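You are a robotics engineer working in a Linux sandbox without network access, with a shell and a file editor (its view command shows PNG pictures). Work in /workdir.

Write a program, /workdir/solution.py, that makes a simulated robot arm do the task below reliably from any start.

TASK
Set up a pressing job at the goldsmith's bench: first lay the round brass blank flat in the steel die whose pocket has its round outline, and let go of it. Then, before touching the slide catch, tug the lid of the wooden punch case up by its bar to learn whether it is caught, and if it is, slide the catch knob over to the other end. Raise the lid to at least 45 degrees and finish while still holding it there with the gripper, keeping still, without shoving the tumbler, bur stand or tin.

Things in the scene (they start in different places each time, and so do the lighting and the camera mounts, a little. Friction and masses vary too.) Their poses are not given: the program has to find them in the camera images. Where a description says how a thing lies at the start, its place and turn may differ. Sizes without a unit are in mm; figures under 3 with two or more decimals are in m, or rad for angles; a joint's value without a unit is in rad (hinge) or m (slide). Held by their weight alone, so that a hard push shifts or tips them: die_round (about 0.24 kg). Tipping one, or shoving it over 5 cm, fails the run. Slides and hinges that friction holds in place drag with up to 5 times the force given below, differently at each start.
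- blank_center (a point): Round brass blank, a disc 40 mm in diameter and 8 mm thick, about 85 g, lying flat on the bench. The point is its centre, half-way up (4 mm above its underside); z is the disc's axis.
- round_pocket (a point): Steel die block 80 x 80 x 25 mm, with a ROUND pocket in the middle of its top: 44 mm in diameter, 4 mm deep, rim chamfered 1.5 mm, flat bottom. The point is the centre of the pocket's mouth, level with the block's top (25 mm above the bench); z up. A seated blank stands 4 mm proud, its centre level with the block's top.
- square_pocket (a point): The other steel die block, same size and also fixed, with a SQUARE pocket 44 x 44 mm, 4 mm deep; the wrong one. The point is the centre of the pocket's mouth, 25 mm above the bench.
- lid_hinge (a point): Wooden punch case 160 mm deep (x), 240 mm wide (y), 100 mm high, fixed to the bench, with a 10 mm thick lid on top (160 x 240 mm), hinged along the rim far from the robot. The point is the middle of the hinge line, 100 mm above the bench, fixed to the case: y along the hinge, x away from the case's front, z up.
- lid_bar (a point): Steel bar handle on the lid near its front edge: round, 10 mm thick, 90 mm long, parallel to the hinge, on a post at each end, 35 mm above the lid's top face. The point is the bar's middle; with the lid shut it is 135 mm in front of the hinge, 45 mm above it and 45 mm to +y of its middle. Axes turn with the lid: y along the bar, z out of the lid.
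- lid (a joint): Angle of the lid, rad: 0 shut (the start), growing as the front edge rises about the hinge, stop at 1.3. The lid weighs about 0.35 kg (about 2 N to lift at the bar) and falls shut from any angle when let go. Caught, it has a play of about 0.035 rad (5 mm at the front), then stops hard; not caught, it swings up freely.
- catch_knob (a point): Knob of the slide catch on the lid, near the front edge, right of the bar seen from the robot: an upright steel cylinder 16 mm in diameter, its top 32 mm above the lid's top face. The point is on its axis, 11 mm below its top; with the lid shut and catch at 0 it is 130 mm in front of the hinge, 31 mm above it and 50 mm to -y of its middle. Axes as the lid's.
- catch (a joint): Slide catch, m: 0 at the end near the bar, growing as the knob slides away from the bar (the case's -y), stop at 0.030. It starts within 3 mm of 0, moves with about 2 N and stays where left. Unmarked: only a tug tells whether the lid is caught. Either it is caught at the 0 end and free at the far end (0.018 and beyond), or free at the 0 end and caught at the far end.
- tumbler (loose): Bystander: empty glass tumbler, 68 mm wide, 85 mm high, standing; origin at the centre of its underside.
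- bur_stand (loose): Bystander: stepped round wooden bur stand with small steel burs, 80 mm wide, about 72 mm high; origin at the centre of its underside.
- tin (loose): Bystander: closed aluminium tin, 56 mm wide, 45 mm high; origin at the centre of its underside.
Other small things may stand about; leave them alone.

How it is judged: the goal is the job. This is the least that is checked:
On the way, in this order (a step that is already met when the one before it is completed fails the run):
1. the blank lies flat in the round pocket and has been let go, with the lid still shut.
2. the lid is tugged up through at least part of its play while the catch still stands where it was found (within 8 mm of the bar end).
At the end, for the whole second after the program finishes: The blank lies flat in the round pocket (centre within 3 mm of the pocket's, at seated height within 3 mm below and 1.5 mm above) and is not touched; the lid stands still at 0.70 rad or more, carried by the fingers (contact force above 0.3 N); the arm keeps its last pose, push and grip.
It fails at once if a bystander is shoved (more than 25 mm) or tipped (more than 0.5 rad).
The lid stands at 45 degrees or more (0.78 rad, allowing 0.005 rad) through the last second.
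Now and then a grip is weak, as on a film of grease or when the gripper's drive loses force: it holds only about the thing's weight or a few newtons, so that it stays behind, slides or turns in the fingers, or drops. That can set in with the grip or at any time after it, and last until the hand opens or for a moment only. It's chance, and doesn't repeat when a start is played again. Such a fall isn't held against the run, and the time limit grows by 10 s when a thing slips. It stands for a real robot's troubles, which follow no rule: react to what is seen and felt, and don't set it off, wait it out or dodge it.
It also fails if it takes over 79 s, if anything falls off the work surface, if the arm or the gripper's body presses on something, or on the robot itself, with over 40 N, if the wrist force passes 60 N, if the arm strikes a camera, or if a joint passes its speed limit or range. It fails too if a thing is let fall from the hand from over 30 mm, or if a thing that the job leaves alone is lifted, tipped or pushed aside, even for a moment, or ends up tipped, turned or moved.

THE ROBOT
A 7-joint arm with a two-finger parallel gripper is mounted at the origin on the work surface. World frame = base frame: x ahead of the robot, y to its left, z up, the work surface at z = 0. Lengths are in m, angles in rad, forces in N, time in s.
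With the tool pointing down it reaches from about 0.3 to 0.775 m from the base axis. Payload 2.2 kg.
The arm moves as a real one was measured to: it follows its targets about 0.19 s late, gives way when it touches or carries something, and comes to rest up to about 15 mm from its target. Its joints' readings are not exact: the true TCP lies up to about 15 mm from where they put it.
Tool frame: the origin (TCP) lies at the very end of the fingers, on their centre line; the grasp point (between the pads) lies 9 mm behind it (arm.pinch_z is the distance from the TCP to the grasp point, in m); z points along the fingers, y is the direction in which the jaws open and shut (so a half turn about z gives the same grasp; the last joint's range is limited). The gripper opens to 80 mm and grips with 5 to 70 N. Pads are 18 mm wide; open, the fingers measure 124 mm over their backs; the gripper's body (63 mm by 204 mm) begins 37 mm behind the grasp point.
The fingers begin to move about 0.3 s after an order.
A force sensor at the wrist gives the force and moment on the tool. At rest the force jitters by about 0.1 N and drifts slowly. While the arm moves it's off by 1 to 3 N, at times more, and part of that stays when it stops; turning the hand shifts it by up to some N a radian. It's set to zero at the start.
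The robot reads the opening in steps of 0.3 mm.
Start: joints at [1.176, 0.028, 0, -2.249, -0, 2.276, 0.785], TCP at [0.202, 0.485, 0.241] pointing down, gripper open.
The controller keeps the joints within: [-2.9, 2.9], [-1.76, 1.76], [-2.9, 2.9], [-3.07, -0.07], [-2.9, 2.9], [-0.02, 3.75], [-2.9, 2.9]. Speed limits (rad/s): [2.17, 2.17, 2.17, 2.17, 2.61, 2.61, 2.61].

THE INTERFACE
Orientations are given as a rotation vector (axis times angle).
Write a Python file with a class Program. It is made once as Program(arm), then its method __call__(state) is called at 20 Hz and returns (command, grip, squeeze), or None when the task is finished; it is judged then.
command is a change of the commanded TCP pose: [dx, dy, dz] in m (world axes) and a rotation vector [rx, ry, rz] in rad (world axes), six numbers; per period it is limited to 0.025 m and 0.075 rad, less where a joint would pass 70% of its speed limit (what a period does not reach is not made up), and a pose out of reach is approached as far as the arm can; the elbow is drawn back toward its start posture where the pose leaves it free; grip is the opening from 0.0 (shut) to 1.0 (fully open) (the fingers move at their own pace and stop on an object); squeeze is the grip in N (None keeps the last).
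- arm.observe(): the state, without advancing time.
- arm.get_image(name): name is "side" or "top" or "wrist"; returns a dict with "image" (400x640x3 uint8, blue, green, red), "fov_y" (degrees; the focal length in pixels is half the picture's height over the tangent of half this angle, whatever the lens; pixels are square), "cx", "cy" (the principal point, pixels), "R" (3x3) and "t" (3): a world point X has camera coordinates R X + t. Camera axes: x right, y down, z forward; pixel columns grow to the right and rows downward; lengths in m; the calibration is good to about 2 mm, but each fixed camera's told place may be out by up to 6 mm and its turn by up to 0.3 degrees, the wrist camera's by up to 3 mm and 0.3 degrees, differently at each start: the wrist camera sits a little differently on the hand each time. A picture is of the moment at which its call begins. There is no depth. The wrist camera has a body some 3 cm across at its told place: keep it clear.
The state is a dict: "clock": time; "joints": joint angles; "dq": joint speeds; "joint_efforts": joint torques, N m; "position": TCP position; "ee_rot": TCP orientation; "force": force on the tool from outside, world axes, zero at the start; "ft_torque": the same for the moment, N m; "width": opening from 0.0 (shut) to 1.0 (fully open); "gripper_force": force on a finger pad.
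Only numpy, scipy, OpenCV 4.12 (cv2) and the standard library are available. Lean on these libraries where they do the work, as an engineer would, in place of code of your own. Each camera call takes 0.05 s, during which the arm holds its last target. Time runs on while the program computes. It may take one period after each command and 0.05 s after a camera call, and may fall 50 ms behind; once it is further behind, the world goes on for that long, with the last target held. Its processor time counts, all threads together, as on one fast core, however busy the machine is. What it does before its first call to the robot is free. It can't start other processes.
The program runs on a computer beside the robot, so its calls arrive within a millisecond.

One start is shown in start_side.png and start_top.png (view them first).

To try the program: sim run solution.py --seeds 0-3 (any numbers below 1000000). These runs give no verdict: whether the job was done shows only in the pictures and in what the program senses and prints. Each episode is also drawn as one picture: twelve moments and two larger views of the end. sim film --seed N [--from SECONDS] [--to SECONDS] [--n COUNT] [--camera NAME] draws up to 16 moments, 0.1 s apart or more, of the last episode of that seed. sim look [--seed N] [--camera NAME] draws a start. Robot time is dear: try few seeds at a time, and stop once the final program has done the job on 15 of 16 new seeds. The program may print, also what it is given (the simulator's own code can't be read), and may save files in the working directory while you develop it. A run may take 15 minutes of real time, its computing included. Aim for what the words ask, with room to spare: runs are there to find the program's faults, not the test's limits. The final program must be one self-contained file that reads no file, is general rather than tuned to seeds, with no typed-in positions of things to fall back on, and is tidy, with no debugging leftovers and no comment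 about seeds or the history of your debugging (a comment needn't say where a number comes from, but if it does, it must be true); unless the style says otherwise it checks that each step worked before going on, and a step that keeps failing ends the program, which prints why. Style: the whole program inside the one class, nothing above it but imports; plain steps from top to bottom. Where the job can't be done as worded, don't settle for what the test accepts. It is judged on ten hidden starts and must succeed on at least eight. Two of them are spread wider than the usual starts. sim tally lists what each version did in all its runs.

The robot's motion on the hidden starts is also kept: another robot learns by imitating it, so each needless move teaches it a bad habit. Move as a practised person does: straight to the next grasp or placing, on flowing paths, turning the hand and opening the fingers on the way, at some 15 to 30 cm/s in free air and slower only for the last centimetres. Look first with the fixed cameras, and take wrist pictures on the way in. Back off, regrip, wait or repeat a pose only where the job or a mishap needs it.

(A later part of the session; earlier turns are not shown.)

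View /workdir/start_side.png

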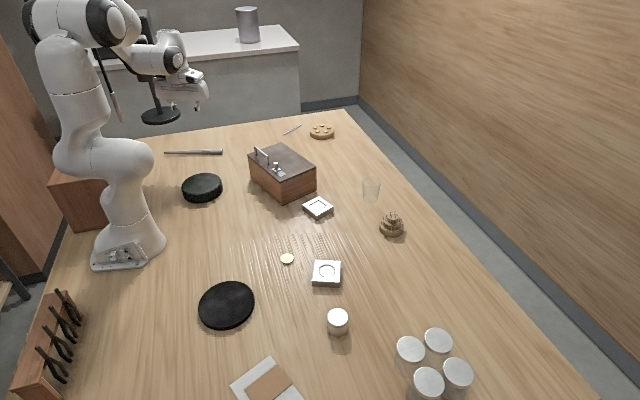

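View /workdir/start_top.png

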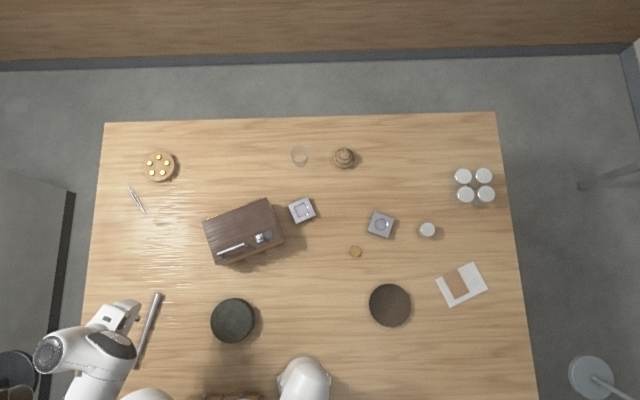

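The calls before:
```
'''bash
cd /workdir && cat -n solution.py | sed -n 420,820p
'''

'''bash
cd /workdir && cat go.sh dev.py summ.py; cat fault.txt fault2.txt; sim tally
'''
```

```text
   420	    @staticmethod
   421	    def arch(start, goal, lifts, phases):
   422	        """Cubic Bezier path that leaves straight up and arrives straight down."""
   423	        up = np.array([0, 0, 1, 0, 0])
   424	        t = phases[:, None]
   425	        return ((1 - t) ** 3 * start + 3 * (1 - t) ** 2 * t * (start + lifts[0] * up)
   426	                + 3 * (1 - t) * t ** 2 * (goal + lifts[1] * up) + t ** 3 * goal)
   427	
   428	    def clearance(self, poses, obstacles):
   429	        """For each hand pose, the least distance from the hand to the upright posts [x, y, top, radius]."""
   430	        # Parts of the hand: centre ahead of the TCP, half sizes along tool x and y, height of the underside.
   431	        parts = [(0, 0.010, 0.043, 0.0), (0, 0.013, 0.052, 0.02), (0, 0.032, 0.102, 0.045),
   432	                 (0.06, 0.024, 0.023, 0.075), (0, 0.046, 0.046, 0.112)]
   433	        dx, dy, dz = (obstacles[:, :3] + self.drift - poses[:, None, :3]).transpose(2, 0, 1)
   434	        cos, sin = np.cos(poses[:, 3:4]), np.sin(poses[:, 3:4])
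   435	        ahead, aside = cos * dx + sin * dy, abs(cos * dy - sin * dx)
   436	        gaps = [np.maximum(np.hypot(np.maximum(abs(ahead - centre) - half_x, 0), np.maximum(aside - half_y, 0))
   437	                           - obstacles[:, 3], 1.5 * (underside - dz))
   438	                for centre, half_x, half_y, underside in parts]
   439	        return np.min(gaps, axis=(0, 2))
   440	
   441	    def choose_yaws(self):
   442	        """Hand yaws for taking and laying the blank: clear of everything, with the least turning."""
   443	        options = []
   444	        for spot, obstacles in ((self.blank[:3] - [0, 0, 0.004], np.r_[self.obstacles, self.die_posts]),
   445	                                (self.die[:3], self.obstacles)):
   446	            yaws = np.arctan2(spot[1], spot[0]) + np.arange(-1.8, 3.3, 0.08)
   447	            higher = obstacles[obstacles[:, 2] + self.drift[2] > spot[2] + 0.01]
   448	            room = self.clearance(np.c_[np.tile(spot, (len(yaws), 1)), yaws], higher)
   449	            options.append((yaws, 150 * np.maximum(0.022 - room, 0) + 800 * np.maximum(0.009 - room, 0)))
   450	        (picks, pick_cost), (lays, lay_cost) = options
   451	        cost = (pick_cost + 0.25 * (picks - self.lead[3]) ** 2)[:, None] + (picks[:, None] - lays) ** 2
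   452	        cost += lay_cost + 0.25 * (lays - self.case[5] - np.pi / 2) ** 2
   453	        pick, lay = np.unravel_index(cost.argmin(), cost.shape)
   454	        return picks[pick], lays[lay]
   455	
   456	    def choose_arch(self, start, goal):
   457	        """Lifts at both ends of the shortest arch that has as much room as its ends allow."""
   458	        phases = np.linspace(0, 1, 21)
   459	        obstacles = np.r_[self.obstacles, self.die_posts]
   460	        ends = self.clearance(np.array([start, goal]), obstacles)
   461	        from_ends = np.minimum(ends[0] + 0.06 * phases, ends[1] + 0.06 * (1 - phases))
   462	        wanted = np.minimum(0.03, from_ends - 0.003)
   463	        top = max(start[2], goal[2])
   464	        candidates = [(max(top - start[2], 0) * 0.7 + first, last)
   465	                      for first in (0.0, 0.06, 0.11, 0.18) for last in (0.12, 0.17, 0.23, 0.3)]
   466	        paths = [self.arch(start, goal, lifts, phases) for lifts in candidates]
   467	        order = np.argsort([np.linalg.norm(np.diff(path[:, :3], axis=0), axis=1).sum() for path in paths])
   468	        shortfalls = {}
   469	        for i in order:
   470	            if start[2] < 0.05 and candidates[i][0] < 0.06:
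   471	                continue
   472	            shortfalls[i] = np.max(wanted - self.clearance(paths[i], obstacles))
   473	            if shortfalls[i] <= 0:
   474	                break
   475	        return candidates[min(shortfalls, key=shortfalls.get)]
   476	
   477	    # ------------------------------------------------------------------ the fixed cameras
   478	
   479	    def survey_bench(self):
   480	        """Finds the case, the dies, the blank and whatever stands in the way."""
   481	        top, side = self.arm.get_image("top"), self.arm.get_image("side")
   482	        self.drift = np.zeros(3)    # what the arm's readings add to the fixed cameras' places
   483	
   484	        self.case = self.search_case(top)
   485	        grid, warm, red, light = self.plan_view(top, 0.025)
   486	        reach = np.hypot(grid[..., 0], grid[..., 1])
   487	        footprint = self.project(top, self.place(self.case, self.case_box * 1.1)).astype(np.float32)
   488	        on_case = cv2.fillConvexPoly(np.zeros((400, 640), np.uint8), cv2.convexHull(footprint).astype(int), 1)
   489	        free = self.sample(on_case, self.project(top, grid)) == 0
   490	        self.free_bench = free & (reach > 0.28) & (reach < 0.8)
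   491	
   492	        def claim(score, radius, limit=0.8):
   493	            cell = np.unravel_index(np.where(free & (reach < limit), score, -np.inf).argmax(), score.shape)
   494	            free[np.linalg.norm(grid - grid[cell], axis=2) < radius] = False
   495	            return cell
   496	
   497	        steel = np.clip(-warm, 0, 0.45) * (light > -1.2)
   498	        yaws = np.radians(np.arange(0, 90, 10))
   499	        squares = np.stack([self.contrast(steel, (0.041, 0.041), yaw) for yaw in yaws])
   500	        dies = []
   501	        for _ in range(2):
   502	            cell = claim(2 * squares.max(axis=0) - self.contrast(steel, 0.046), 0.065)
   503	            rough = np.r_[grid[cell], 0, 0, yaws[squares[:, cell[0], cell[1]].argmax()]]
   504	            die = self.fit_solid(top, rough, self.die_top, self.STEEL, 0.006, (0.01, 0.01, 0, 0, 0, 0.1))
   505	            dies.append(rough if die is None else die)
   506	        wrong, self.die = sorted(dies, key=lambda die: self.roundness(top, die) + self.roundness(side, die))
   507	
   508	        spot, score = self.search_brass(top, side)
   509	        if score < 0.008:
   510	            raise RuntimeError("no brass blank seen on the bench")
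   511	        self.blank, self.surveyed_blank = np.r_[spot, 0, 0, 0], spot
   512	
   513	        tin = grid[claim(self.contrast(steel, 0.03), 0.05)]
   514	        foreign = cv2.morphologyEx((free & ((steel > 0.25) | (light < -1.0))).astype(np.uint8),
   515	                                   cv2.MORPH_OPEN, np.ones((3, 3))) > 0
   516	        clutter = [np.r_[point[:2], 0.09 if shiny > 0.25 else 0.03, 0.012] for point, shiny in
   517	                   zip(grid[::8, ::8][foreign[::8, ::8]], steel[::8, ::8][foreign[::8, ::8]])]
   518	
   519	        # The wooden stand shows as a knot of edges, the glass as a patch greyer than the grain beside it.
   520	        free &= ~ndimage.binary_dilation((steel > 0.2) | (light < -1.0) | (red > 0.08), iterations=6)
   521	        free &= np.linalg.norm(grid - spot, axis=2) > 0.04
   522	        edges = np.min([cv2.blur(np.minimum(abs(cv2.Sobel(light, -1, *axis)), 0.4) * free, (23, 23))
   523	                        for axis in ((1, 0), (0, 1))], axis=0)
   524	        grain = cv2.blur(warm * free, (101, 1)) / (cv2.blur(np.float32(free), (101, 1)) + 1e-3)
   525	        grey = cv2.blur(np.clip(grain - warm, -0.02, 0.1) * free * (light > -0.45), (25, 25))
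   526	        near_work = free & (np.linalg.norm(grid - (self.die[:3] + spot) / 2, axis=2) < 0.42) & (reach < 0.92)
   527	        tall = []
   528	        for score, height, radius in ((edges * near_work, 0.075, 0.042), (grey * near_work, 0.085, 0.038)):
   529	            peaks = (score == ndimage.maximum_filter(score, 41)) & (score > 0.75 * score.max())
   530	            tall += [np.r_[self.along_ray(top, point, 0.7 * height)[:2], height, radius] for point in grid[peaks]]
   531	
   532	        lid = self.lattice(np.linspace(-0.02, 0.13, 9), np.linspace(-0.16, 0.07, 13), [-0.035])
   533	        lid = lid[(abs(lid[:, 0] - 0.055) > 0.07) | (abs(lid[:, 1] + 0.045) > 0.11)]
   534	        fittings = self.lattice([0], np.linspace(-0.095, 0.045, 8), [0.005])
   535	        block = self.lattice(*[np.linspace(-0.03, 0.03, 3)] * 2, [0])
   536	        self.die_posts = self.posts(self.place(self.die, block), 0.012)
   537	        self.obstacles = np.vstack([
   538	            self.posts(self.place(self.case, np.r_[lid, fittings]), 0.008),
   539	            self.posts(self.place(wrong, block), 0.012),
   540	            np.r_[self.along_ray(top, tin, 0.04)[:2], 0.045, 0.03],
   541	            *tall, *clutter])
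   542	
   543	    def search_case(self, top):
   544	        """The best lid-sized patch of dark red wood and steel whose outline also fits the case."""
   545	        grid, warm, red, light = self.plan_view(top, 0.11, cell=0.005)
   546	        lid = np.clip(red - 0.15 * np.minimum(warm, 0), -0.02, 0.06) * np.clip(-4 * light, 0, 1)
   547	        yaws = np.radians(np.arange(-90, 90, 6))
   548	        scores = np.stack([self.contrast(lid, (0.082, 0.122), yaw, 0.024, 0.005) for yaw in yaws])
   549	        scores *= abs(np.linalg.norm(grid[..., :2], axis=2) - 0.58) < 0.25
   550	        for _ in range(8):
   551	            turn, row, column = np.unravel_index(scores.argmax(), scores.shape)
   552	            bar = self.place(np.r_[grid[row, column], 0, 0, yaws[turn]], [-0.055, 0.045, 0.035])
   553	            case = self.fit_solid(top, np.r_[bar, 0, 0, yaws[turn]], self.case_box, self.WALNUT,
   554	                                  0.03, (0.01, 0.01, 0, 0, 0, 0.1))
   555	            if case is not None:
   556	                return case
   557	            scores[turn][np.linalg.norm(grid - grid[row, column], axis=2) < 0.03] = 0
   558	        raise RuntimeError("no punch case seen on the bench")
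   559	
   560	    def search_brass(self, cam, second_cam=None):
   561	        """The most evenly brass-coloured spot of the blank's size, and how much it stands out."""
   562	        grid, warm, red, light = self.plan_view(cam, 0.008)
   563	        shown = self.visible(cam, self.project(cam, grid))
   564	        coloured = shown & (warm > -0.2)
   565	        score = np.minimum(self.contrast(warm * coloured, 0.018), -3 * self.contrast(red * coloured, 0.018))
   566	        if second_cam:
   567	            _, warm, red, _ = self.plan_view(second_cam, 0.008)
   568	            support = ndimage.maximum_filter(self.contrast(warm - 3 * red, 0.018), 7)
   569	            score = np.minimum(score, support / 2)
   570	        patchiness = np.sqrt(np.maximum(cv2.blur(light ** 2, (8, 8)) - cv2.blur(light, (8, 8)) ** 2, 0))
   571	        score = np.where(self.free_bench & shown, score - 0.2 * patchiness, -1)
   572	        cell = np.unravel_index(score.argmax(), score.shape)
   573	        return grid[cell] - [0, 0, 0.004], score[cell]
   574	
   575	    def roundness(self, cam, die):
   576	        """Above zero if the pocket's rim shows on a circle rather than in a square's corners."""
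   577	        die = self.fit_solid(cam, die, self.die_top, self.STEEL, 0.012, (0.01, 0.01))
   578	        if die is None:
   579	            return 0.0
   580	        shade = self.mix(cam, self.BLACK)
   581	        ridges = abs(cv2.GaussianBlur(shade, (0, 0), 1.5) - shade)
   582	        circle = self.circle(0.0225, 0, 48)
   583	        circle = circle[abs(circle[:, :2]).min(axis=1) > 0.011]
   584	        square = circle * (0.022 / abs(circle).max(axis=1, keepdims=True))
   585	        on_circle, on_square = (self.sample(ridges, self.project(cam, self.place(die, rim))[None]).mean()
   586	                                for rim in (circle, square))
   587	        return np.log(on_circle / on_square)
   588	
   589	    def plan_view(self, cam, height, cell=0.0025):
   590	        """The bench seen from above at a height: points, and warmth, redness and lightness against the wood."""
   591	        grid = np.stack(np.meshgrid(np.arange(0.2, 0.95, cell), np.arange(-0.65, 0.65, cell), [height],
   592	                                    indexing="ij"), axis=-1)[:, :, 0]
   593	        uv = self.project(cam, grid)
   594	        log = np.log(cv2.GaussianBlur(self.sample(cam["image"], uv).astype(np.float32), (0, 0), 0.8) + 4)
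   595	        wood = np.median(log[::4, ::4][self.visible(cam, uv[::4, ::4])], axis=0)
   596	        blue, green, red = (log - wood).transpose(2, 0, 1)
   597	        return grid, red - blue, red - green - 0.35 * (red - blue), np.ascontiguousarray(green)
   598	
   599	    @staticmethod
   600	    def contrast(field, half, yaw=None, rim=0.011, cell=0.0025):
   601	        """Mean of a field within a disc, or a turned rectangle, less its mean just outside."""
   602	        size = int((np.linalg.norm(half) + rim) / cell) + 1
   603	        x, y = np.mgrid[-size:size + 1, -size:size + 1] * cell
   604	        if yaw is None:
   605	            outside = np.hypot(x, y) - half
   606	        else:
   607	            cos, sin = np.cos(yaw), np.sin(yaw)
   608	            outside = np.maximum(abs(cos * x + sin * y) - half[0], abs(cos * y - sin * x) - half[1])
   609	        core, ring = outside <= 0, (outside > 0) & (outside <= rim)
   610	        return cv2.filter2D(field, -1, (core / core.sum() - ring / ring.sum()).astype(np.float32))
   611	
   612	    # ------------------------------------------------------------------ the wrist camera
   613	
   614	    def calibrate_wrist_camera(self):
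   615	        """Finds how the camera sits on the hand from where it sees the black pads' edges."""
   616	        self.camera_shift = np.zeros(3)
   617	        pad = np.array([[[8.7, 2, -5.6], [8.7, 8, -5.6]], [[8.7, 9, -8.6], [8.7, 9.3, -18.5]]]) / 1000
   618	        pad[..., 1] += self.width / 2
   619	        edges = np.r_[pad, (pad * [1, -1, 1])[:, ::-1]]
   620	        cam = self.wrist_picture()["on_hand"]
   621	        del cam["jaws"]
   622	        seen = self.fit_edges(cam, np.zeros(6), edges, self.BLACK, 0.005, (0.003, 0.003, 0.003, 0, 0, 0.005))
   623	        if seen is not None and np.linalg.norm(seen[:3]) < 0.006:
   624	            self.camera_shift = seen[:3]
   625	
   626	    def wrist_picture(self):
   627	        """A wrist picture with its corrected pose, in the world and ("on_hand") in the tool frame."""
   628	        state = self.arm.observe()
   629	        cam = dict(self.arm.get_image("wrist"))
   630	        turned = cam["R"] @ Rotation.from_rotvec(state["ee_rot"]).as_matrix()
   631	        cam["t"] = cam["t"] + turned @ self.camera_shift
   632	        on_hand = dict(cam, R=turned, t=cam["t"] + cam["R"] @ state["position"])
   633	        half = 0.04 * state["width"] - 0.002
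   634	        on_hand["jaws"] = self.project(on_hand, [[0.009, -half, -0.002], [0.009, half, -0.002]])
   635	        return dict(cam, jaws=on_hand["jaws"], on_hand=on_hand)
   636	
   637	    def visible(self, cam, uv):
   638	        """Which pixels are in the picture and clear of the fingers, the gripper's body and a held blank."""
   639	        u, v = uv[..., 0], uv[..., 1]
   640	        shown = (u > 6) & (u < 634) & (v > 6) & (v < 394)
   641	        if "jaws" in cam:
   642	            left, right = cam["jaws"]
   643	            shown &= (v < 362) & ((v < left[1]) | ((u > left[0]) & (u < right[0])))
   644	        if "on_hand" in cam and self.held is not None:
   645	            shown &= np.linalg.norm(uv - self.project(cam["on_hand"], self.held[:3]), axis=-1) > 68
   646	        return shown
   647	
   648	    def within_sight(self, thing, distance):
   649	        offset = thing[:3] - self.hand[:3]
   650	        return np.hypot(*offset[:2]) < distance and offset[2] > -0.2
   651	
   652	    def look_at_blank(self):
   653	        if not self.within_sight(self.blank, 0.10):
   654	            return False
   655	        found = self.fit_solid(self.wrist_picture(), self.blank, self.disc, self.BRASS,
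   656	                               0.008 if self.sightings else 0.03, (0.02, 0.02, 0.002))
   657	        if found is not None:
   658	            self.blank = found
   659	            self.sightings += 1
   660	        return True
   661	
   662	    def look_at_pocket(self):
   663	        if not self.within_sight(self.die, 0.06):
   664	            return False
   665	        cam = self.wrist_picture()
   666	        held = self.fit_solid(cam["on_hand"], self.held, self.disc, self.BRASS, 0.008, (0.005, 0.002, 0))
   667	        if held is not None:
   668	            self.held = held
   669	        found = self.fit_die(cam, 0.006 if self.sightings else 0.02)
   670	        if found is not None:
   671	            self.die = found
   672	            self.sightings += 1
   673	        return True
   674	
   675	    def look_at_seat(self):
   676	        if self.hand[2] < self.die[2] + 0.012:
   677	            return False
   678	        cam = self.wrist_picture()
   679	        die = self.fit_die(cam, 0.008)
   680	        if die is not None:
   681	            blank = self.fit_solid(cam, die, self.disc * [1, 1, 0.5] + [0, 0, 0.002], self.BRASS,
   682	                                   0.012, (0.01, 0.01, 0))
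   683	            if blank is not None:
   684	                self.seat_errors.append(np.linalg.norm(blank[:2] - die[:2]))
   685	        return True
   686	
   687	    def look_at_case(self):
   688	        if not self.within_sight(self.case, 0.08) or self.hand[2] < self.case[2] + 0.012:
   689	            return False
   690	        level = self.case * [1, 1, 1, 0, 0, 1]
   691	        found = self.fit_solid(self.wrist_picture(), level, self.case_box, self.WALNUT,
   692	                               0.008 if self.sightings else 0.025, (0.01, 0.01, 0.01, 0.02, 0.02, 0.03))
   693	        if found is not None:
   694	            self.case = found
   695	            self.sightings += 1
   696	        return True
   697	
   698	    def fit_die(self, cam, reach):
   699	        return self.fit_solid(cam, self.die, self.die_top, self.STEEL, reach, (0.01, 0.01, 0.003, 0, 0, 0.1))
   700	
   701	    # ------------------------------------------------------------------ fitting outlines
   702	
   703	    def fit_solid(self, cam, pose, solid, colour, reach, slack):
   704	        """Fits the silhouette of a convex solid, given by its corner points."""
   705	        uv = self.project(cam, self.place(pose, solid)).astype(np.float32)
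   706	        corners = solid[cv2.convexHull(uv, returnPoints=False).ravel()]
   707	        return self.fit_edges(cam, pose, np.stack([corners, np.roll(corners, -1, 0)], 1), colour, reach, slack)
   708	
   709	    def fit_edges(self, cam, guess, edges, colour, reach, slack):
   710	        """The pose that puts a model's edges on the picture's, or None if too few of them agree.
   711	
   712	        The outline is first slid by up to `reach` to its best match. `slack` says how far
   713	        each number of the pose may be from the guess; those without slack stay as they are.
   714	        """
   715	        field = self.mix(cam, colour)
   716	        lengths = np.r_[0, np.linalg.norm(edges[:, 1] - edges[:, 0], axis=1).cumsum()]
   717	        along = np.interp((np.arange(96) + 0.5) / 96 * lengths[-1], lengths, np.arange(len(lengths)))
   718	        first, last = edges[along.astype(int)].transpose(1, 0, 2)
   719	        points = first + (along % 1)[:, None] * (last - first)
   720	        uv = self.project(cam, self.place(guess, points))
   721	        tangent = self.project(cam, self.place(guess, points + 0.001 * (last - first))) - uv
   722	        tangent /= np.linalg.norm(tangent, axis=1, keepdims=True)
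   723	        outward = tangent[:, ::-1] * [1, -1]
   724	
   725	        depth = cam["R"][2] @ self.place(guess, points.mean(axis=0)) + cam["t"][2]
   726	        span = reach * self.focal(cam) / depth
   727	        shifts = self.lattice(*[np.linspace(-span, span, 21)] * 2)
   728	        tried = uv[:, None] + shifts
   729	        across = max(2.5, span / 10) * outward[:, None]
   730	        drop = np.clip(self.sample(field, tried - across) - self.sample(field, tried + across), -0.3, 0.3)
   731	        uv = uv + shifts[(drop * self.visible(cam, tried)).sum(axis=0).argmax()]
   732	
   733	        loose = np.flatnonzero(slack)
   734	        scale = np.asarray(slack)[loose]
   735	        pose = np.array(guess, float)
   736	        for window, loss in ((max(5, span / 3), "soft_l1"), (5, "soft_l1"), (3, "cauchy")):
   737	            offsets = np.arange(-window, window, 0.25)
   738	            lines = uv[:, None] + offsets[:, None] * outward[:, None]
   739	            profile = np.mean([self.sample(field, lines + k * tangent[:, None]) for k in (-2, 0, 2)], axis=0)
   740	            slope = -4 * ndimage.gaussian_filter1d(profile, 4, axis=1, order=1, mode="nearest")
   741	            shown = self.visible(cam, uv)
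   742	            used = shown & (slope.max(axis=1) > 0.01)
   743	            if used.sum() < 18:
   744	                return None
   745	            found = (uv + offsets[slope.argmax(axis=1), None] * outward)[used]
   746	
   747	            def misfit(change):
   748	                pose[loose] = guess[loose] + change * scale
   749	                gaps = self.project(cam, self.place(pose, points[used])) - found
   750	                return np.r_[np.sum(gaps * outward[used], axis=1), change]
   751	
   752	            best = optimize.least_squares(misfit, (pose - guess)[loose] / scale, loss=loss, max_nfev=6).x
   753	            errors = misfit(best)[:used.sum()]
   754	            uv = self.project(cam, self.place(pose, points))
   755	        return pose if np.sum(abs(errors) < 1.5) > 0.6 * shown.sum() else None
   756	
   757	    # ------------------------------------------------------------------ geometry and pixels
   758	
   759	    @staticmethod
   760	    def lattice(*axes):
   761	        return np.stack(np.meshgrid(*axes), axis=-1).reshape(-1, len(axes))
   762	
   763	    @staticmethod
   764	    def circle(radius, height, count=32):
   765	        angles = np.linspace(0, 2 * np.pi, count, endpoint=False)
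   766	        return np.c_[radius * np.cos(angles), radius * np.sin(angles), np.full(count, height)]
   767	
   768	    @staticmethod
   769	    def posts(points, radius):
   770	        return np.c_[points, np.full(len(points), radius)]
   771	
   772	    @staticmethod
   773	    def place(pose, points):
   774	        return np.asarray(points) @ cv2.Rodrigues(np.array(pose[3:6], float))[0].T + pose[:3]
   775	
   776	    @staticmethod
   777	    def focal(cam):
   778	        return cam["image"].shape[0] / 2 / np.tan(np.radians(cam["fov_y"]) / 2)
   779	
   780	    def project(self, cam, points):
   781	        local = np.asarray(points) @ cam["R"].T + cam["t"]
   782	        return local[..., :2] / np.maximum(local[..., 2:], 0.01) * self.focal(cam) + [cam["cx"], cam["cy"]]
   783	
   784	    @staticmethod
   785	    def along_ray(cam, point, height):
   786	        """Where the camera's ray through a point is at the given height."""
   787	        eye = -cam["R"].T @ cam["t"]
   788	        return eye + (point - eye) * (height - eye[2]) / (point[2] - eye[2])
   789	
   790	    @staticmethod
   791	    def sample(image, uv):
   792	        return cv2.remap(image, uv.astype(np.float32), None, cv2.INTER_LINEAR, borderMode=cv2.BORDER_REPLICATE)
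   793	
   794	    @staticmethod
   795	    def mix(cam, weights):
   796	        return cv2.log(cv2.GaussianBlur(cam["image"].astype(np.float32), (0, 0), 0.8) + 4) @ np.float32(weights)
```

```text
#!/bin/bash
cd /workdir; cat solution.py wrap.txt $2 > dev.py; sim run dev.py --seeds $1 > out.txt
python3 - <<'P'
import re,os
seed=None
for l in open('out.txt'):
    m=re.match(r'seed (\d+):',l)
    if m: seed=m[1]
    m=re.search(r'/workdir/data/r_\d+.pkl',l)
    if m: os.rename(m[0],f'data/r{seed}.pkl')
    elif 'printed:' not in l: print(l,end='')
P
from collections import deque

import cv2
import numpy as np
from scipy import ndimage, optimize
from scipy.spatial.transform import Rotation


class Program:
    """Lays the blank in the round die, then tugs, frees and raises the lid.

    The job is a generator that yields one command per period.
    A hand pose is [x, y, z, yaw, lean]: fingers down, leaning about the tool's x axis.
    A thing's pose is [x, y, z, rotation vector]. The case's origin is the bar's middle.
    """

    PERIOD = 0.05
    SPEED = 0.27            # m/s in free air
    TURN_RATE = 1.0         # rad/s
    TRIES = 5
    SQUEEZE = 25.0          # N
    BLANK_OPENING, BAR_OPENING = 0.058, 0.036

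    # Weights on log blue, green, red: each mix is higher on the thing than around it.
    STEEL, BRASS, WALNUT, BLACK = (1, 0, -1), (-1, 1, 0), (0.7, -2.7, 1.7), (0, -1, 0)

    HINGE = np.array([0.135, 0.0, -0.045])      # from the bar's middle, in the case's axes
    KNOB = np.array([0.005, -0.095, -0.014])
    CATCH_TRAVEL = 0.030
    LID_ANGLE = 1.0
    BAR_DEPTH = 0.012       # of the fingertips below the bar's axis
    TIP_GAP = 0.0025        # under the fingertips when taking the blank, so that it can enter the pocket

    def __init__(self, arm):
        self.arm = arm
        self.disc = np.r_[self.circle(0.02, -0.004), self.circle(0.02, 0.004)]
        self.die_top = self.lattice([-0.04, 0.04], [-0.04, 0.04], [0.0])
        self.case_box = self.lattice([-0.025, 0.135], [-0.165, 0.075], [-0.145, -0.035])
        self.held = None        # the blank's pose in the tool frame while it is carried
        self.steps = self.job()

    def __call__(self, state):
        self.state = state
        try:
            return next(self.steps, None)
        except RuntimeError as reason:
            print(f"Stopped at {state['clock']:.1f} s: {reason}")
            return None

    # ------------------------------------------------------------------ the job

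    def job(self):
        self.start_servo()
        self.survey_bench()
        self.calibrate_wrist_camera()

        for _ in range(self.TRIES):
            trouble = (yield from self.take_blank()) or (yield from self.lay_blank())
            if not trouble:
                break
            print(f"Blank: {trouble}.")
            yield from self.find_blank_again()
            if self.seated():
                break
        else:
            raise RuntimeError(f"the blank could not be seated: {trouble}")

        yield from self.reach_bar()
        for _ in range(self.TRIES + 1):
            trouble = (yield from self.grip_bar()) or (yield from self.tug_and_raise_lid())
            if not trouble:
                print("Done: the blank is seated and the lid is held open.")
                return
            print(f"Lid: {trouble}.")
            if trouble == "caught":
                yield from self.slide_catch()
            else:
                yield from self.return_to_bar()
        raise RuntimeError(f"the lid could not be raised: {trouble}")

    def take_blank(self):
        """Comes down on the blank until the fingertips feel what it lies on, then grips it."""
        pick_yaw, self.lay_yaw = self.choose_yaws()
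        self.opening = self.BLANK_OPENING
        self.sightings = 0

        def over_blank(height):
            return lambda: np.r_[self.blank[:2], self.blank[2] - 0.004 + height, pick_yaw, 0]

        yield from self.swing(over_blank(0.025), self.look_at_blank)
        if self.surveyed_blank is not None:
            yield from self.wait(0.5, self.look_at_blank, until=lambda: self.sightings)
            if not self.sightings:
                return "not seen under the hand"
            self.drift = self.blank[:3] - self.surveyed_blank
            self.die[:3] += self.drift
            self.surveyed_blank = None
        felt = yield from self.feel_down(over_blank(0), self.look_at_blank, aim=0.003, force=2.5)

        underside = self.hand[2] if felt else self.blank[2] - 0.004
        if np.linalg.norm(self.blank[:2] - self.die[:2]) < 0.012:
            underside -= 0.002      # it hangs partly in the pocket
        self.ease_up(max(underside + self.TIP_GAP - self.hand[2], 0.0005), heading=1.0)
        yield from self.wait(0.1)
        yield from self.close_fingers()
        if abs(self.width - 0.040) > 0.003:
            return "missed by the fingers"
        ahead = self.attitude.inv().apply(self.blank[:3] - self.hand[:3])[0]
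        self.held = np.array([ahead, 0, self.hand[2] - underside - 0.004, 0, 0, 0])
        return None

    def lay_blank(self):
        """Carries the blank to the pocket, lowers it in, lets go and checks it on the way up."""
        self.sightings = 0

        def dropped():
            return self.width < 0.034

        def over_pocket(height):
            return lambda: np.r_[self.die[:3] + [0, 0, 0.004 + height] - self.attitude.apply(self.held[:3]),
                                 self.lay_yaw, 0]

        yield from self.swing(over_pocket(0.025), self.look_at_pocket, until=dropped)
        if not dropped():
            yield from self.wait(0.5, self.look_at_pocket, until=lambda: self.sightings)
            if not self.sightings:
                raise RuntimeError("the round die is not where the fixed cameras showed it")
            yield from self.feel_down(over_pocket(0), self.look_at_pocket, aim=0.0018, force=3.0, until=dropped)
        if dropped():
            return "slipped out of the fingers"

        self.ease_up(0.0015, heading=0.0)
        yield from self.wait(0.1)
        yield from self.open_fingers(self.BLANK_OPENING, clear=0.045)
        self.held = None
        self.seat_errors = []
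        above = self.lead + [0, 0, 0.075, 0, 0]
        yield from self.move(lambda: above, 0.15, self.look_at_seat)
        yield from self.wait(0.6, self.look_at_seat, until=lambda: len(self.seat_errors) >= 2)
        return None if self.seated() else "not seated in the pocket"

    def seated(self):
        return bool(self.seat_errors) and np.median(self.seat_errors) < 0.0024

    def find_blank_again(self):
        """Rises to look around for a blank that is not where it should be."""
        self.held = None
        self.seat_errors = []
        self.hold_at(self.hand)
        self.opening = self.BLANK_OPENING
        for height in (0.12, 0.28):
            view = np.r_[self.lead[:2], max(height, self.lead[2]), self.lead[3:]]
            yield from self.move(lambda: view, 0.22)
            yield from self.wait(0.6)
            cam = self.wrist_picture()
            spot, score = self.search_brass(cam)
            if score > 0.035:
                guess = np.r_[spot, 0, 0, 0]
                found = self.fit_solid(cam, guess, self.disc, self.BRASS, 0.01, (0.02, 0.02, 0.02))
                self.blank = guess if found is None else found
                if np.linalg.norm(self.blank[:2] - self.die[:2]) < 0.015:
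                    yield from self.wait(0.5, self.look_at_seat)
                return
        spot, score = self.search_brass(self.arm.get_image("top"), self.arm.get_image("side"))
        if score < 0.025:
            raise RuntimeError("the blank is nowhere to be seen")
        self.blank = np.r_[spot + self.drift, 0, 0, 0]

    def reach_bar(self):
        self.sightings = 0
        self.case[:3] += self.drift
        yield from self.swing(lambda: self.at_case([0, 0, 0.025]), self.look_at_case)
        yield from self.wait(0.6, self.look_at_case, until=lambda: self.sightings)
        if not self.sightings:
            raise RuntimeError("the case is not where the fixed cameras showed it")

    def grip_bar(self):
        def grasp():
            return self.at_case([0, 0, -self.BAR_DEPTH])

        self.opening = self.BAR_OPENING
        yield from self.move(grasp, 0.12, self.look_at_case)
        yield from self.wait(1.5, self.look_at_case, lambda: self.distance_to(grasp()) < 0.01, grasp)
        self.unloaded = self.force.copy()
        yield from self.close_fingers()
        return None if abs(self.width - 0.010) < 0.003 else "bar missed by the fingers"

    def tug_and_raise_lid(self):
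        """Pulls the bar along its arc: slowly through the play, then on up if nothing stops it."""
        shut = self.hand[2]
        angle = 0.03
        self.touching = True
        while angle < self.LID_ANGLE:
            rise, pull = self.hand[2] - shut, self.unloaded[2] - self.force[2]
            if self.width < 0.006:
                return "bar slipped out of the fingers"
            if (pull > 12 and rise < 0.011) or (pull > 20 and rise < 0.03):
                return "caught"
            angle = min(angle + (0.28 if rise < 0.009 else 1.0) * self.PERIOD, self.LID_ANGLE)
            self.lead = self.on_lid_arc(angle)
            yield from self.tick()
        yield from self.wait(1.3, until=lambda: self.width < 0.006)
        if self.width < 0.006:
            return "bar slipped out of the fingers"
        if self.distance_to(self.on_lid_arc(self.LID_ANGLE)) > 0.022:
            raise RuntimeError("the lid did not come up far enough")
        return None

    def slide_catch(self):
        """Lets the lid down, runs the open fingers off the bar's end and pushes the knob to its far stop."""
        self.hold_at(self.hand)
        self.lead = self.on_lid_arc(0)
        yield from self.open_fingers(self.BAR_OPENING, clear=0.013)
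        self.touching = False
        at_knob = self.KNOB + [0, 0.008 + 0.009, -0.004]      # its radius and half a pad before it
        before = self.at_case(at_knob + [0, 0.008, 0])
        yield from self.move(lambda: before, 0.16)
        yield from self.wait(1.5, until=lambda: self.distance_to(before) < 0.02)
        self.opening = 0.006
        yield from self.wait(1.0, until=lambda: self.width < 0.03)

        along = Rotation.from_rotvec([0, 0, self.case[5]]).apply([0, -1, 0])
        stop = self.at_case(at_knob - [0, self.CATCH_TRAVEL, 0])
        beyond = stop + np.r_[0.07 * along, 0, 0]
        unloaded = self.force.copy()
        left = deque([self.CATCH_TRAVEL], maxlen=4)

        def arrived():
            left.append((stop - self.hand)[:3] @ along)
            stalled = left[-1] < 0.006 and np.ptp(left) < 0.0006
            return stalled or left[-1] < -0.005 or (unloaded - self.force) @ along > 22

        self.touching = True
        yield from self.move(lambda: beyond, 0.055, until=arrived)
        if left[-1] > 0.008:
            self.hold_at(self.hand)
            yield from self.tick()
            raise RuntimeError("the catch stuck short of its far end")
        self.hold_at(self.hand)
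        self.touching = False
        self.opening = self.BAR_OPENING
        yield from self.move(lambda: before, 0.12)
        yield from self.open_fingers(self.BAR_OPENING, clear=0.012)

    def return_to_bar(self):
        """After a slip the lid has fallen shut: comes back over the bar from wherever the hand is."""
        self.hold_at(self.hand)
        self.touching = False
        yield from self.open_fingers(self.BAR_OPENING, clear=0.02)
        if self.hand[2] > self.case[2] + 0.025:
            yield from self.move(lambda: self.at_case([0, 0, 0.025]), 0.18)

    def at_case(self, offset, lean=0.0):
        """Hand pose at an offset from the shut bar, with the jaws across the bar."""
        yaw = self.case[5]
        return np.r_[self.case[:3] + Rotation.from_rotvec([0, 0, yaw]).apply(offset), yaw + np.pi / 2, lean]

    def on_lid_arc(self, angle):
        lean = 0.3 * angle
        bar = self.HINGE - Rotation.from_rotvec([0, angle, 0]).apply(self.HINGE)
        return self.at_case(bar + Rotation.from_rotvec([0, lean, 0]).apply([0, 0, -self.BAR_DEPTH]), lean)

    # ------------------------------------------------------------------ moving

    @staticmethod
    def rotation(pose):
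        return Rotation.from_euler("xz", [np.pi + pose[4], pose[3]])

    def start_servo(self):
        self.lead = np.r_[self.state["position"], self.state["joints"][0], 0]
        self.force = self.state["force"].copy()
        self.read_state()
        self.lead = self.hand.copy()
        self.sent = self.hand[:3].copy(), self.attitude
        self.trim, self.error = np.zeros(6), np.zeros(6)
        self.touching = False
        self.trail = deque([self.lead.copy()] * 8, maxlen=8)
        self.recent = deque([self.lead.copy()] * 4, maxlen=4)
        self.expected = self.lead.copy()
        self.heading = np.zeros(3)
        self.opening = 0.08
        self.last_look = 0.0

    def read_state(self):
        self.attitude = Rotation.from_rotvec(self.state["ee_rot"])
        turn = (self.rotation(self.lead).inv() * self.attitude).as_rotvec()
        self.hand = np.r_[self.state["position"], self.lead[3] - turn[2], self.lead[4] + turn[0]]
        self.width = 0.08 * self.state["width"]
        self.force += 0.6 * (self.state["force"] - self.force)

    def hold_at(self, pose):
        """Drops the motion still queued and holds the given pose."""
        self.lead, self.expected = pose.copy(), pose.copy()
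        for queue in (self.trail, self.recent):
            queue.extend([pose.copy()] * queue.maxlen)

    def ease_up(self, height, heading):
        """Ends a touch from above by holding the hand a little higher."""
        self.hold_at(np.r_[self.hand[:2], self.hand[2] + height, self.lead[3:]])
        self.heading = np.array([0.0, 0.0, heading])

    def distance_to(self, pose):
        return np.linalg.norm(self.hand[:3] - pose[:3])

    def tick(self, look=None):
        """One period: follows the lead pose, smoothed, and trims away the arm's steady error."""
        periods = 1
        if look and self.state["clock"] > self.last_look + 0.19 and look():
            self.last_look = self.state["clock"]
            periods = 2
        before = self.recent[-1]
        for _ in range(periods):
            self.trail.append(self.lead.copy())
            self.recent.append(np.mean(self.trail, axis=0))
            self.expected += 0.48 * (self.recent[0] - self.expected)
        smooth = self.recent[-1]
        self.heading += (smooth - before)[:3] / 0.003
        self.heading /= max(1, np.linalg.norm(self.heading))
        position = smooth[:3] + self.trim[:3] + 0.5 * self.error[:3] + self.friction_lag(smooth)
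        attitude = Rotation.from_rotvec(self.trim[3:]) * self.rotation(smooth)
        step, turn = position - self.sent[0], (attitude * self.sent[1].inv()).as_rotvec()
        step *= min(1, 0.024 / (np.linalg.norm(step) + 1e-9))
        turn *= min(1, 0.072 / (np.linalg.norm(turn) + 1e-9))
        self.sent = self.sent[0] + step, Rotation.from_rotvec(turn) * self.sent[1]
        yield np.r_[step, turn], self.opening / 0.08, self.SQUEEZE
< truncated lines 338-610 >
...e:
            cos, sin = np.cos(yaw), np.sin(yaw)
            outside = np.maximum(abs(cos * x + sin * y) - half[0], abs(cos * y - sin * x) - half[1])
        core, ring = outside <= 0, (outside > 0) & (outside <= rim)
        return cv2.filter2D(field, -1, (core / core.sum() - ring / ring.sum()).astype(np.float32))

    # ------------------------------------------------------------------ the wrist camera

    def calibrate_wrist_camera(self):
        """Finds how the camera sits on the hand from where it sees the black pads' edges."""
        self.camera_shift = np.zeros(3)
        pad = np.array([[[8.7, 2, -5.6], [8.7, 8, -5.6]], [[8.7, 9, -8.6], [8.7, 9.3, -18.5]]]) / 1000
        pad[..., 1] += self.width / 2
        edges = np.r_[pad, (pad * [1, -1, 1])[:, ::-1]]
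        cam = self.wrist_picture()["on_hand"]
        del cam["jaws"]
        seen = self.fit_edges(cam, np.zeros(6), edges, self.BLACK, 0.005, (0.003, 0.003, 0.003, 0, 0, 0.005))
        if seen is not None and np.linalg.norm(seen[:3]) < 0.006:
            self.camera_shift = seen[:3]

    def wrist_picture(self):
        """A wrist picture with its corrected pose, in the world and ("on_hand") in the tool frame."""
        state = self.arm.observe()
        cam = dict(self.arm.get_image("wrist"))
        turned = cam["R"] @ Rotation.from_rotvec(state["ee_rot"]).as_matrix()
        cam["t"] = cam["t"] + turned @ self.camera_shift
        on_hand = dict(cam, R=turned, t=cam["t"] + cam["R"] @ state["position"])
        half = 0.04 * state["width"] - 0.002
        on_hand["jaws"] = self.project(on_hand, [[0.009, -half, -0.002], [0.009, half, -0.002]])
        return dict(cam, jaws=on_hand["jaws"], on_hand=on_hand)

    def visible(self, cam, uv):
        """Which pixels are in the picture and clear of the fingers, the gripper's body and a held blank."""
        u, v = uv[..., 0], uv[..., 1]
        shown = (u > 6) & (u < 634) & (v > 6) & (v < 394)
        if "jaws" in cam:
            left, right = cam["jaws"]
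            shown &= (v < 362) & ((v < left[1]) | ((u > left[0]) & (u < right[0])))
        if "on_hand" in cam and self.held is not None:
            shown &= np.linalg.norm(uv - self.project(cam["on_hand"], self.held[:3]), axis=-1) > 68
        return shown

    def within_sight(self, thing, distance):
        offset = thing[:3] - self.hand[:3]
        return np.hypot(*offset[:2]) < distance and offset[2] > -0.2

    def look_at_blank(self):
        if not self.within_sight(self.blank, 0.07):
            return False
        found = self.fit_solid(self.wrist_picture(), self.blank, self.disc, self.BRASS,
                               0.008 if self.sightings else 0.03, (0.02, 0.02, 0.002))
        if found is not None:
            self.blank = found
            self.sightings += 1
        return True

    def look_at_pocket(self):
        if not self.within_sight(self.die, 0.06):
            return False
        cam = self.wrist_picture()
        held = self.fit_solid(cam["on_hand"], self.held, self.disc, self.BRASS, 0.008, (0.005, 0.002, 0))
        if held is not None:
            self.held = held
        found = self.fit_die(cam, 0.006 if self.sightings else 0.02)
        if found is not None:
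            self.die = found
            self.sightings += 1
        return True

    def look_at_seat(self):
        if self.hand[2] < self.die[2] + 0.012:
            return False
        cam = self.wrist_picture()
        die = self.fit_die(cam, 0.008)
        if die is not None:
            blank = self.fit_solid(cam, die, self.disc * [1, 1, 0.5] + [0, 0, 0.002], self.BRASS,
                                   0.012, (0.01, 0.01, 0))
            if blank is not None:
                self.seat_errors.append(np.linalg.norm(blank[:2] - die[:2]))
        return True

    def look_at_case(self):
        if not self.within_sight(self.case, 0.08) or self.hand[2] < self.case[2] + 0.012:
            return False
        level = self.case * [1, 1, 1, 0, 0, 1]
        found = self.fit_solid(self.wrist_picture(), level, self.case_box, self.WALNUT,
                               0.008 if self.sightings else 0.025, (0.01, 0.01, 0.01, 0.02, 0.02, 0.03))
        if found is not None:
            self.case = found
            self.sightings += 1
        return True

    def fit_die(self, cam, reach):
        return self.fit_solid(cam, self.die, self.die_top, self.STEEL, reach, (0.01, 0.01, 0.003, 0, 0, 0.1))

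    # ------------------------------------------------------------------ fitting outlines

    def fit_solid(self, cam, pose, solid, colour, reach, slack):
        """Fits the silhouette of a convex solid, given by its corner points."""
        uv = self.project(cam, self.place(pose, solid)).astype(np.float32)
        corners = solid[cv2.convexHull(uv, returnPoints=False).ravel()]
        return self.fit_edges(cam, pose, np.stack([corners, np.roll(corners, -1, 0)], 1), colour, reach, slack)

    def fit_edges(self, cam, guess, edges, colour, reach, slack):
        """The pose that puts a model's edges on the picture's, or None if too few of them agree.

        The outline is first slid by up to `reach` to its best match. `slack` says how far
        each number of the pose may be from the guess; those without slack stay as they are.
        """
        field = self.mix(cam, colour)
        lengths = np.r_[0, np.linalg.norm(edges[:, 1] - edges[:, 0], axis=1).cumsum()]
        along = np.interp((np.arange(96) + 0.5) / 96 * lengths[-1], lengths, np.arange(len(lengths)))
        first, last = edges[along.astype(int)].transpose(1, 0, 2)
        points = first + (along % 1)[:, None] * (last - first)
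        uv = self.project(cam, self.place(guess, points))
        tangent = self.project(cam, self.place(guess, points + 0.001 * (last - first))) - uv
        tangent /= np.linalg.norm(tangent, axis=1, keepdims=True)
        outward = tangent[:, ::-1] * [1, -1]

        depth = cam["R"][2] @ self.place(guess, points.mean(axis=0)) + cam["t"][2]
        span = reach * self.focal(cam) / depth
        shifts = self.lattice(*[np.linspace(-span, span, 21)] * 2)
        tried = uv[:, None] + shifts
        across = max(2.5, span / 10) * outward[:, None]
        drop = np.clip(self.sample(field, tried - across) - self.sample(field, tried + across), -0.3, 0.3)
        uv = uv + shifts[(drop * self.visible(cam, tried)).sum(axis=0).argmax()]

        loose = np.flatnonzero(slack)
        scale = np.asarray(slack)[loose]
        pose = np.array(guess, float)
        for window, loss in ((max(5, span / 3), "soft_l1"), (5, "soft_l1"), (3, "cauchy")):
            offsets = np.arange(-window, window, 0.25)
            lines = uv[:, None] + offsets[:, None] * outward[:, None]
            profile = np.mean([self.sample(field, lines + k * tangent[:, None]) for k in (-2, 0, 2)], axis=0)
            slope = -4 * ndimage.gaussian_filter1d(profile, 4, axis=1, order=1, mode="nearest")
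            shown = self.visible(cam, uv)
            used = shown & (slope.max(axis=1) > 0.01)
            if used.sum() < 18:
                return None
            found = (uv + offsets[slope.argmax(axis=1), None] * outward)[used]

            def misfit(change):
                pose[loose] = guess[loose] + change * scale
                gaps = self.project(cam, self.place(pose, points[used])) - found
                return np.r_[np.sum(gaps * outward[used], axis=1), change]

            best = optimize.least_squares(misfit, (pose - guess)[loose] / scale, loss=loss, max_nfev=6).x
            errors = misfit(best)[:used.sum()]
            uv = self.project(cam, self.place(pose, points))
        return pose if np.sum(abs(errors) < 1.5) > 0.6 * shown.sum() else None

    # ------------------------------------------------------------------ geometry and pixels

    @staticmethod
    def lattice(*axes):
        return np.stack(np.meshgrid(*axes), axis=-1).reshape(-1, len(axes))

    @staticmethod
    def circle(radius, height, count=32):
        angles = np.linspace(0, 2 * np.pi, count, endpoint=False)
        return np.c_[radius * np.cos(angles), radius * np.sin(angles), np.full(count, height)]

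    @staticmethod
    def posts(points, radius):
        return np.c_[points, np.full(len(points), radius)]

    @staticmethod
    def place(pose, points):
        return np.asarray(points) @ cv2.Rodrigues(np.array(pose[3:6], float))[0].T + pose[:3]

    @staticmethod
    def focal(cam):
        return cam["image"].shape[0] / 2 / np.tan(np.radians(cam["fov_y"]) / 2)

    def project(self, cam, points):
        local = np.asarray(points) @ cam["R"].T + cam["t"]
        return local[..., :2] / np.maximum(local[..., 2:], 0.01) * self.focal(cam) + [cam["cx"], cam["cy"]]

    @staticmethod
    def along_ray(cam, point, height):
        """Where the camera's ray through a point is at the given height."""
        eye = -cam["R"].T @ cam["t"]
        return eye + (point - eye) * (height - eye[2]) / (point[2] - eye[2])

    @staticmethod
    def sample(image, uv):
        return cv2.remap(image, uv.astype(np.float32), None, cv2.INTER_LINEAR, borderMode=cv2.BORDER_REPLICATE)

    @staticmethod
    def mix(cam, weights):
        return cv2.log(cv2.GaussianBlur(cam["image"].astype(np.float32), (0, 0), 0.8) + 4) @ np.float32(weights)

import pickle, time, os
Base = Program
class Program(Base):
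    def __init__(s, arm):
        super().__init__(arm); s.L=[]; s.F=[]; s.P={}
        gi=arm.get_image
    def __call__(s, st):
        r = Base.__call__(s, st)
        g=s.steps; names=[]
        while g is not None and g.gi_frame is not None: names.append(g.gi_code.co_name); g=g.gi_yieldfrom
        if hasattr(s,'lead'): s.L.append(dict(st,ph='/'.join(names[1:-1]),lead=s.lead.copy(),hand=s.hand.copy(),exp=s.expected.copy(),trim=s.trim.copy(),op=s.opening))
        if r is None:
            s.P={n:s.arm.get_image(n) for n in ('side','top','wrist')}
            fn='/workdir/data/r_%d.pkl'%time.time_ns(); pickle.dump((s.L,s.F,s.P),open(fn,'wb')); print(fn)
            print('seat',np.round(np.array(getattr(s,'seat_errors',[]))*1000,1))
        return r
    def fit_solid(s,cam,pose,solid,colour,reach,slack):
        r=Base.fit_solid(s,cam,pose,solid,colour,reach,slack)
        s.F.append(dict(t=s.state['clock'],cam=cam,pose=pose.copy(),solid=solid,colour=colour,reach=reach,slack=slack,r=None if r is None else r.copy(),hand=s.hand.copy(),held=getattr(s,'held',None)))
        return r

B2=Program
class Program(B2):
    n=0; m=0
    def feel_down(s,goal,look,**k):
        s.n+=1
        if s.n==1:
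            sg=1 if int(s.blank[0]*1e5)%2 else -1; print('side',sg)
            g=lambda: goal()+np.r_[sg*.0075*np.cos(s.lead[3]),sg*.0075*np.sin(s.lead[3]),0,0,0]
            return (yield from B2.feel_down(s,g,look,**k))
        return (yield from B2.feel_down(s,goal,look,**k))
    def close_fingers(s):
        ph=s.L[-1]['ph']; s.SQUEEZE=25.
        if s.held is None and s.hand[2]<.05 and s.n==1: s.SQUEEZE=5.
        if s.hand[2]>.1:
            s.m+=1
            if s.m==1: s.SQUEEZE=5.
        yield from B2.close_fingers(s)
from common import *; import sys
np.set_printoptions(precision=1,suppress=True,linewidth=220,floatmode='fixed')
from scipy.spatial.transform import Rotation as Ro
for sd in sys.argv[1:]:
    L,F,P=pickle.load(open(f'data/r{sd}.pkl','rb')); o=f'{sd}: '
    nm=lambda f:{(1,0,-1):'die',(-1,1,0):'blank'}.get(f['colour'],'case')
    for a,b in zip(L,L[1:]):
        if a['ph'].endswith('feel_down') and not b['ph'].endswith('feel_down'):
            fs=[f for f in F if f['t']<=b['clock'] and f['r'] is not None]
            if a['ph'][0]=='t':
                r=[f for f in fs if nm(f)=='blank'][-1]['r']; o+=f"pick dz {(b['hand'][2]-r[2]+.004)*1000:.1f} xy{(b['hand'][:2]-r[:2])*1000} | "
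            else:
                r=[f for f in fs if nm(f)=='die'][-1]['r']; h=[f for f in fs if nm(f)=='blank'][-1]['r']
                q=b['position']+Ro.from_rotvec(b['ee_rot']).apply(h[:3])
                af=[f['r'] for f in F if f['t']>b['clock'] and nm(f)=='die' and f['r'] is not None]
                o+=f"held{h[:3]*1000} lay tip-z {(b['hand'][2]-r[2])*1000:.1f} err{(q-r[:3])*1000} diemoved{(af[0]-r)[:2]*1000 if af else None} | "
    o+='fits '+' '.join(f"{n}:{sum(f['r'] is not None for f in F if nm(f)==n)}/{sum(1 for f in F if nm(f)==n)}" for n in('blank','die','case'))
    c=[f['r'] for f in F if nm(f)=='case' and f['r'] is not None and f['t']>0]
    if c: o+=f" casespread{np.ptp(np.array(c)[:,:3],axis=0)*1000}"
    print(o)

B2=Program
class Program(B2):
    def __call__(s,st):
        r=B2.__call__(s,st)
        if r is None or not s.L: return r
        if not hasattr(s,'f'): s.f={}; s.k=int(abs(s.blank[0])*1e5)%4; print('fault kind',s.k)
        ph=s.L[-1]['ph']; t=st['clock']; d=np.linalg.norm(s.hand[:2]-s.die[:2])
        if ph.startswith('lay_blank') and s.held is not None and 'b' not in s.f and [s.hand[2]>.02,d<.075,d<.045,d<.012][s.k]: s.f['b']=t
        if ph.startswith('tug') and 'l' not in s.f and s.hand[2]-s.case[2]>[-1,.0,.03,.06][s.k]: s.f['l']=t
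        for k,w in(('b',.56),('l',.4)):
            if k in s.f and t<s.f[k]+.3: return r[0],w,r[2]
        return r

B2=Program
class Program(B2):
    n=0; m=0
    def feel_down(s,goal,look,**k):
        s.n+=1
        if s.n==1:
            sg=1 if int(s.blank[0]*1e5)%2 else -1; print('side',sg)
            g=lambda: goal()+np.r_[sg*.0075*np.cos(s.lead[3]),sg*.0075*np.sin(s.lead[3]),0,0,0]
            return (yield from B2.feel_down(s,g,look,**k))
        return (yield from B2.feel_down(s,goal,look,**k))
    def close_fingers(s):
        ph=s.L[-1]['ph']; s.SQUEEZE=25.
        if s.held is None and s.hand[2]<.05 and s.n==1: s.SQUEEZE=5.
        if s.hand[2]>.1:
            s.m+=1
            if s.m==1: s.SQUEEZE=5.
        yield from B2.close_fingers(s)
version 1, cap.py: 64 runs, on seeds 0-23,100-139; peak wrist force 0 N, highest fall 0 mm, largest shift of a thing to be left alone 0 mm
version 2, ex.py: 2 runs, on seeds 1-2; peak wrist force 3 N, highest fall 0 mm, largest shift of a thing to be left alone 0 mm
version 3, dev.py: 1 runs, on seeds 2; peak wrist force 12 N, highest fall 0 mm, largest shift of a thing to be left alone 0 mm
version 4, dev.py: 4 runs, on seeds 3-6; peak wrist force 11 N, highest fall 1 mm, largest shift of a thing to be left alone 0 mm
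version 5, dev.py: 2 runs, on seeds 5-6; peak wrist force 15 N, highest fall 0 mm, largest shift of a thing to be left alone 0 mm
version 6, dev.py: 4 runs, on seeds 7-10; peak wrist force 18 N, highest fall 1 mm, largest shift of a thing to be left alone 0 mm
version 7, dev.py: 6 runs, on seeds 11-16; peak wrist force 16 N, highest fall 59 mm, largest shift of a thing to be left alone 0 mm
version 8, dev.py: 3 runs, on seeds 17-19; peak wrist force 17 N, highest fall 0 mm, largest shift of a thing to be left alone 0 mm
The program as it stands hasn't run.
```

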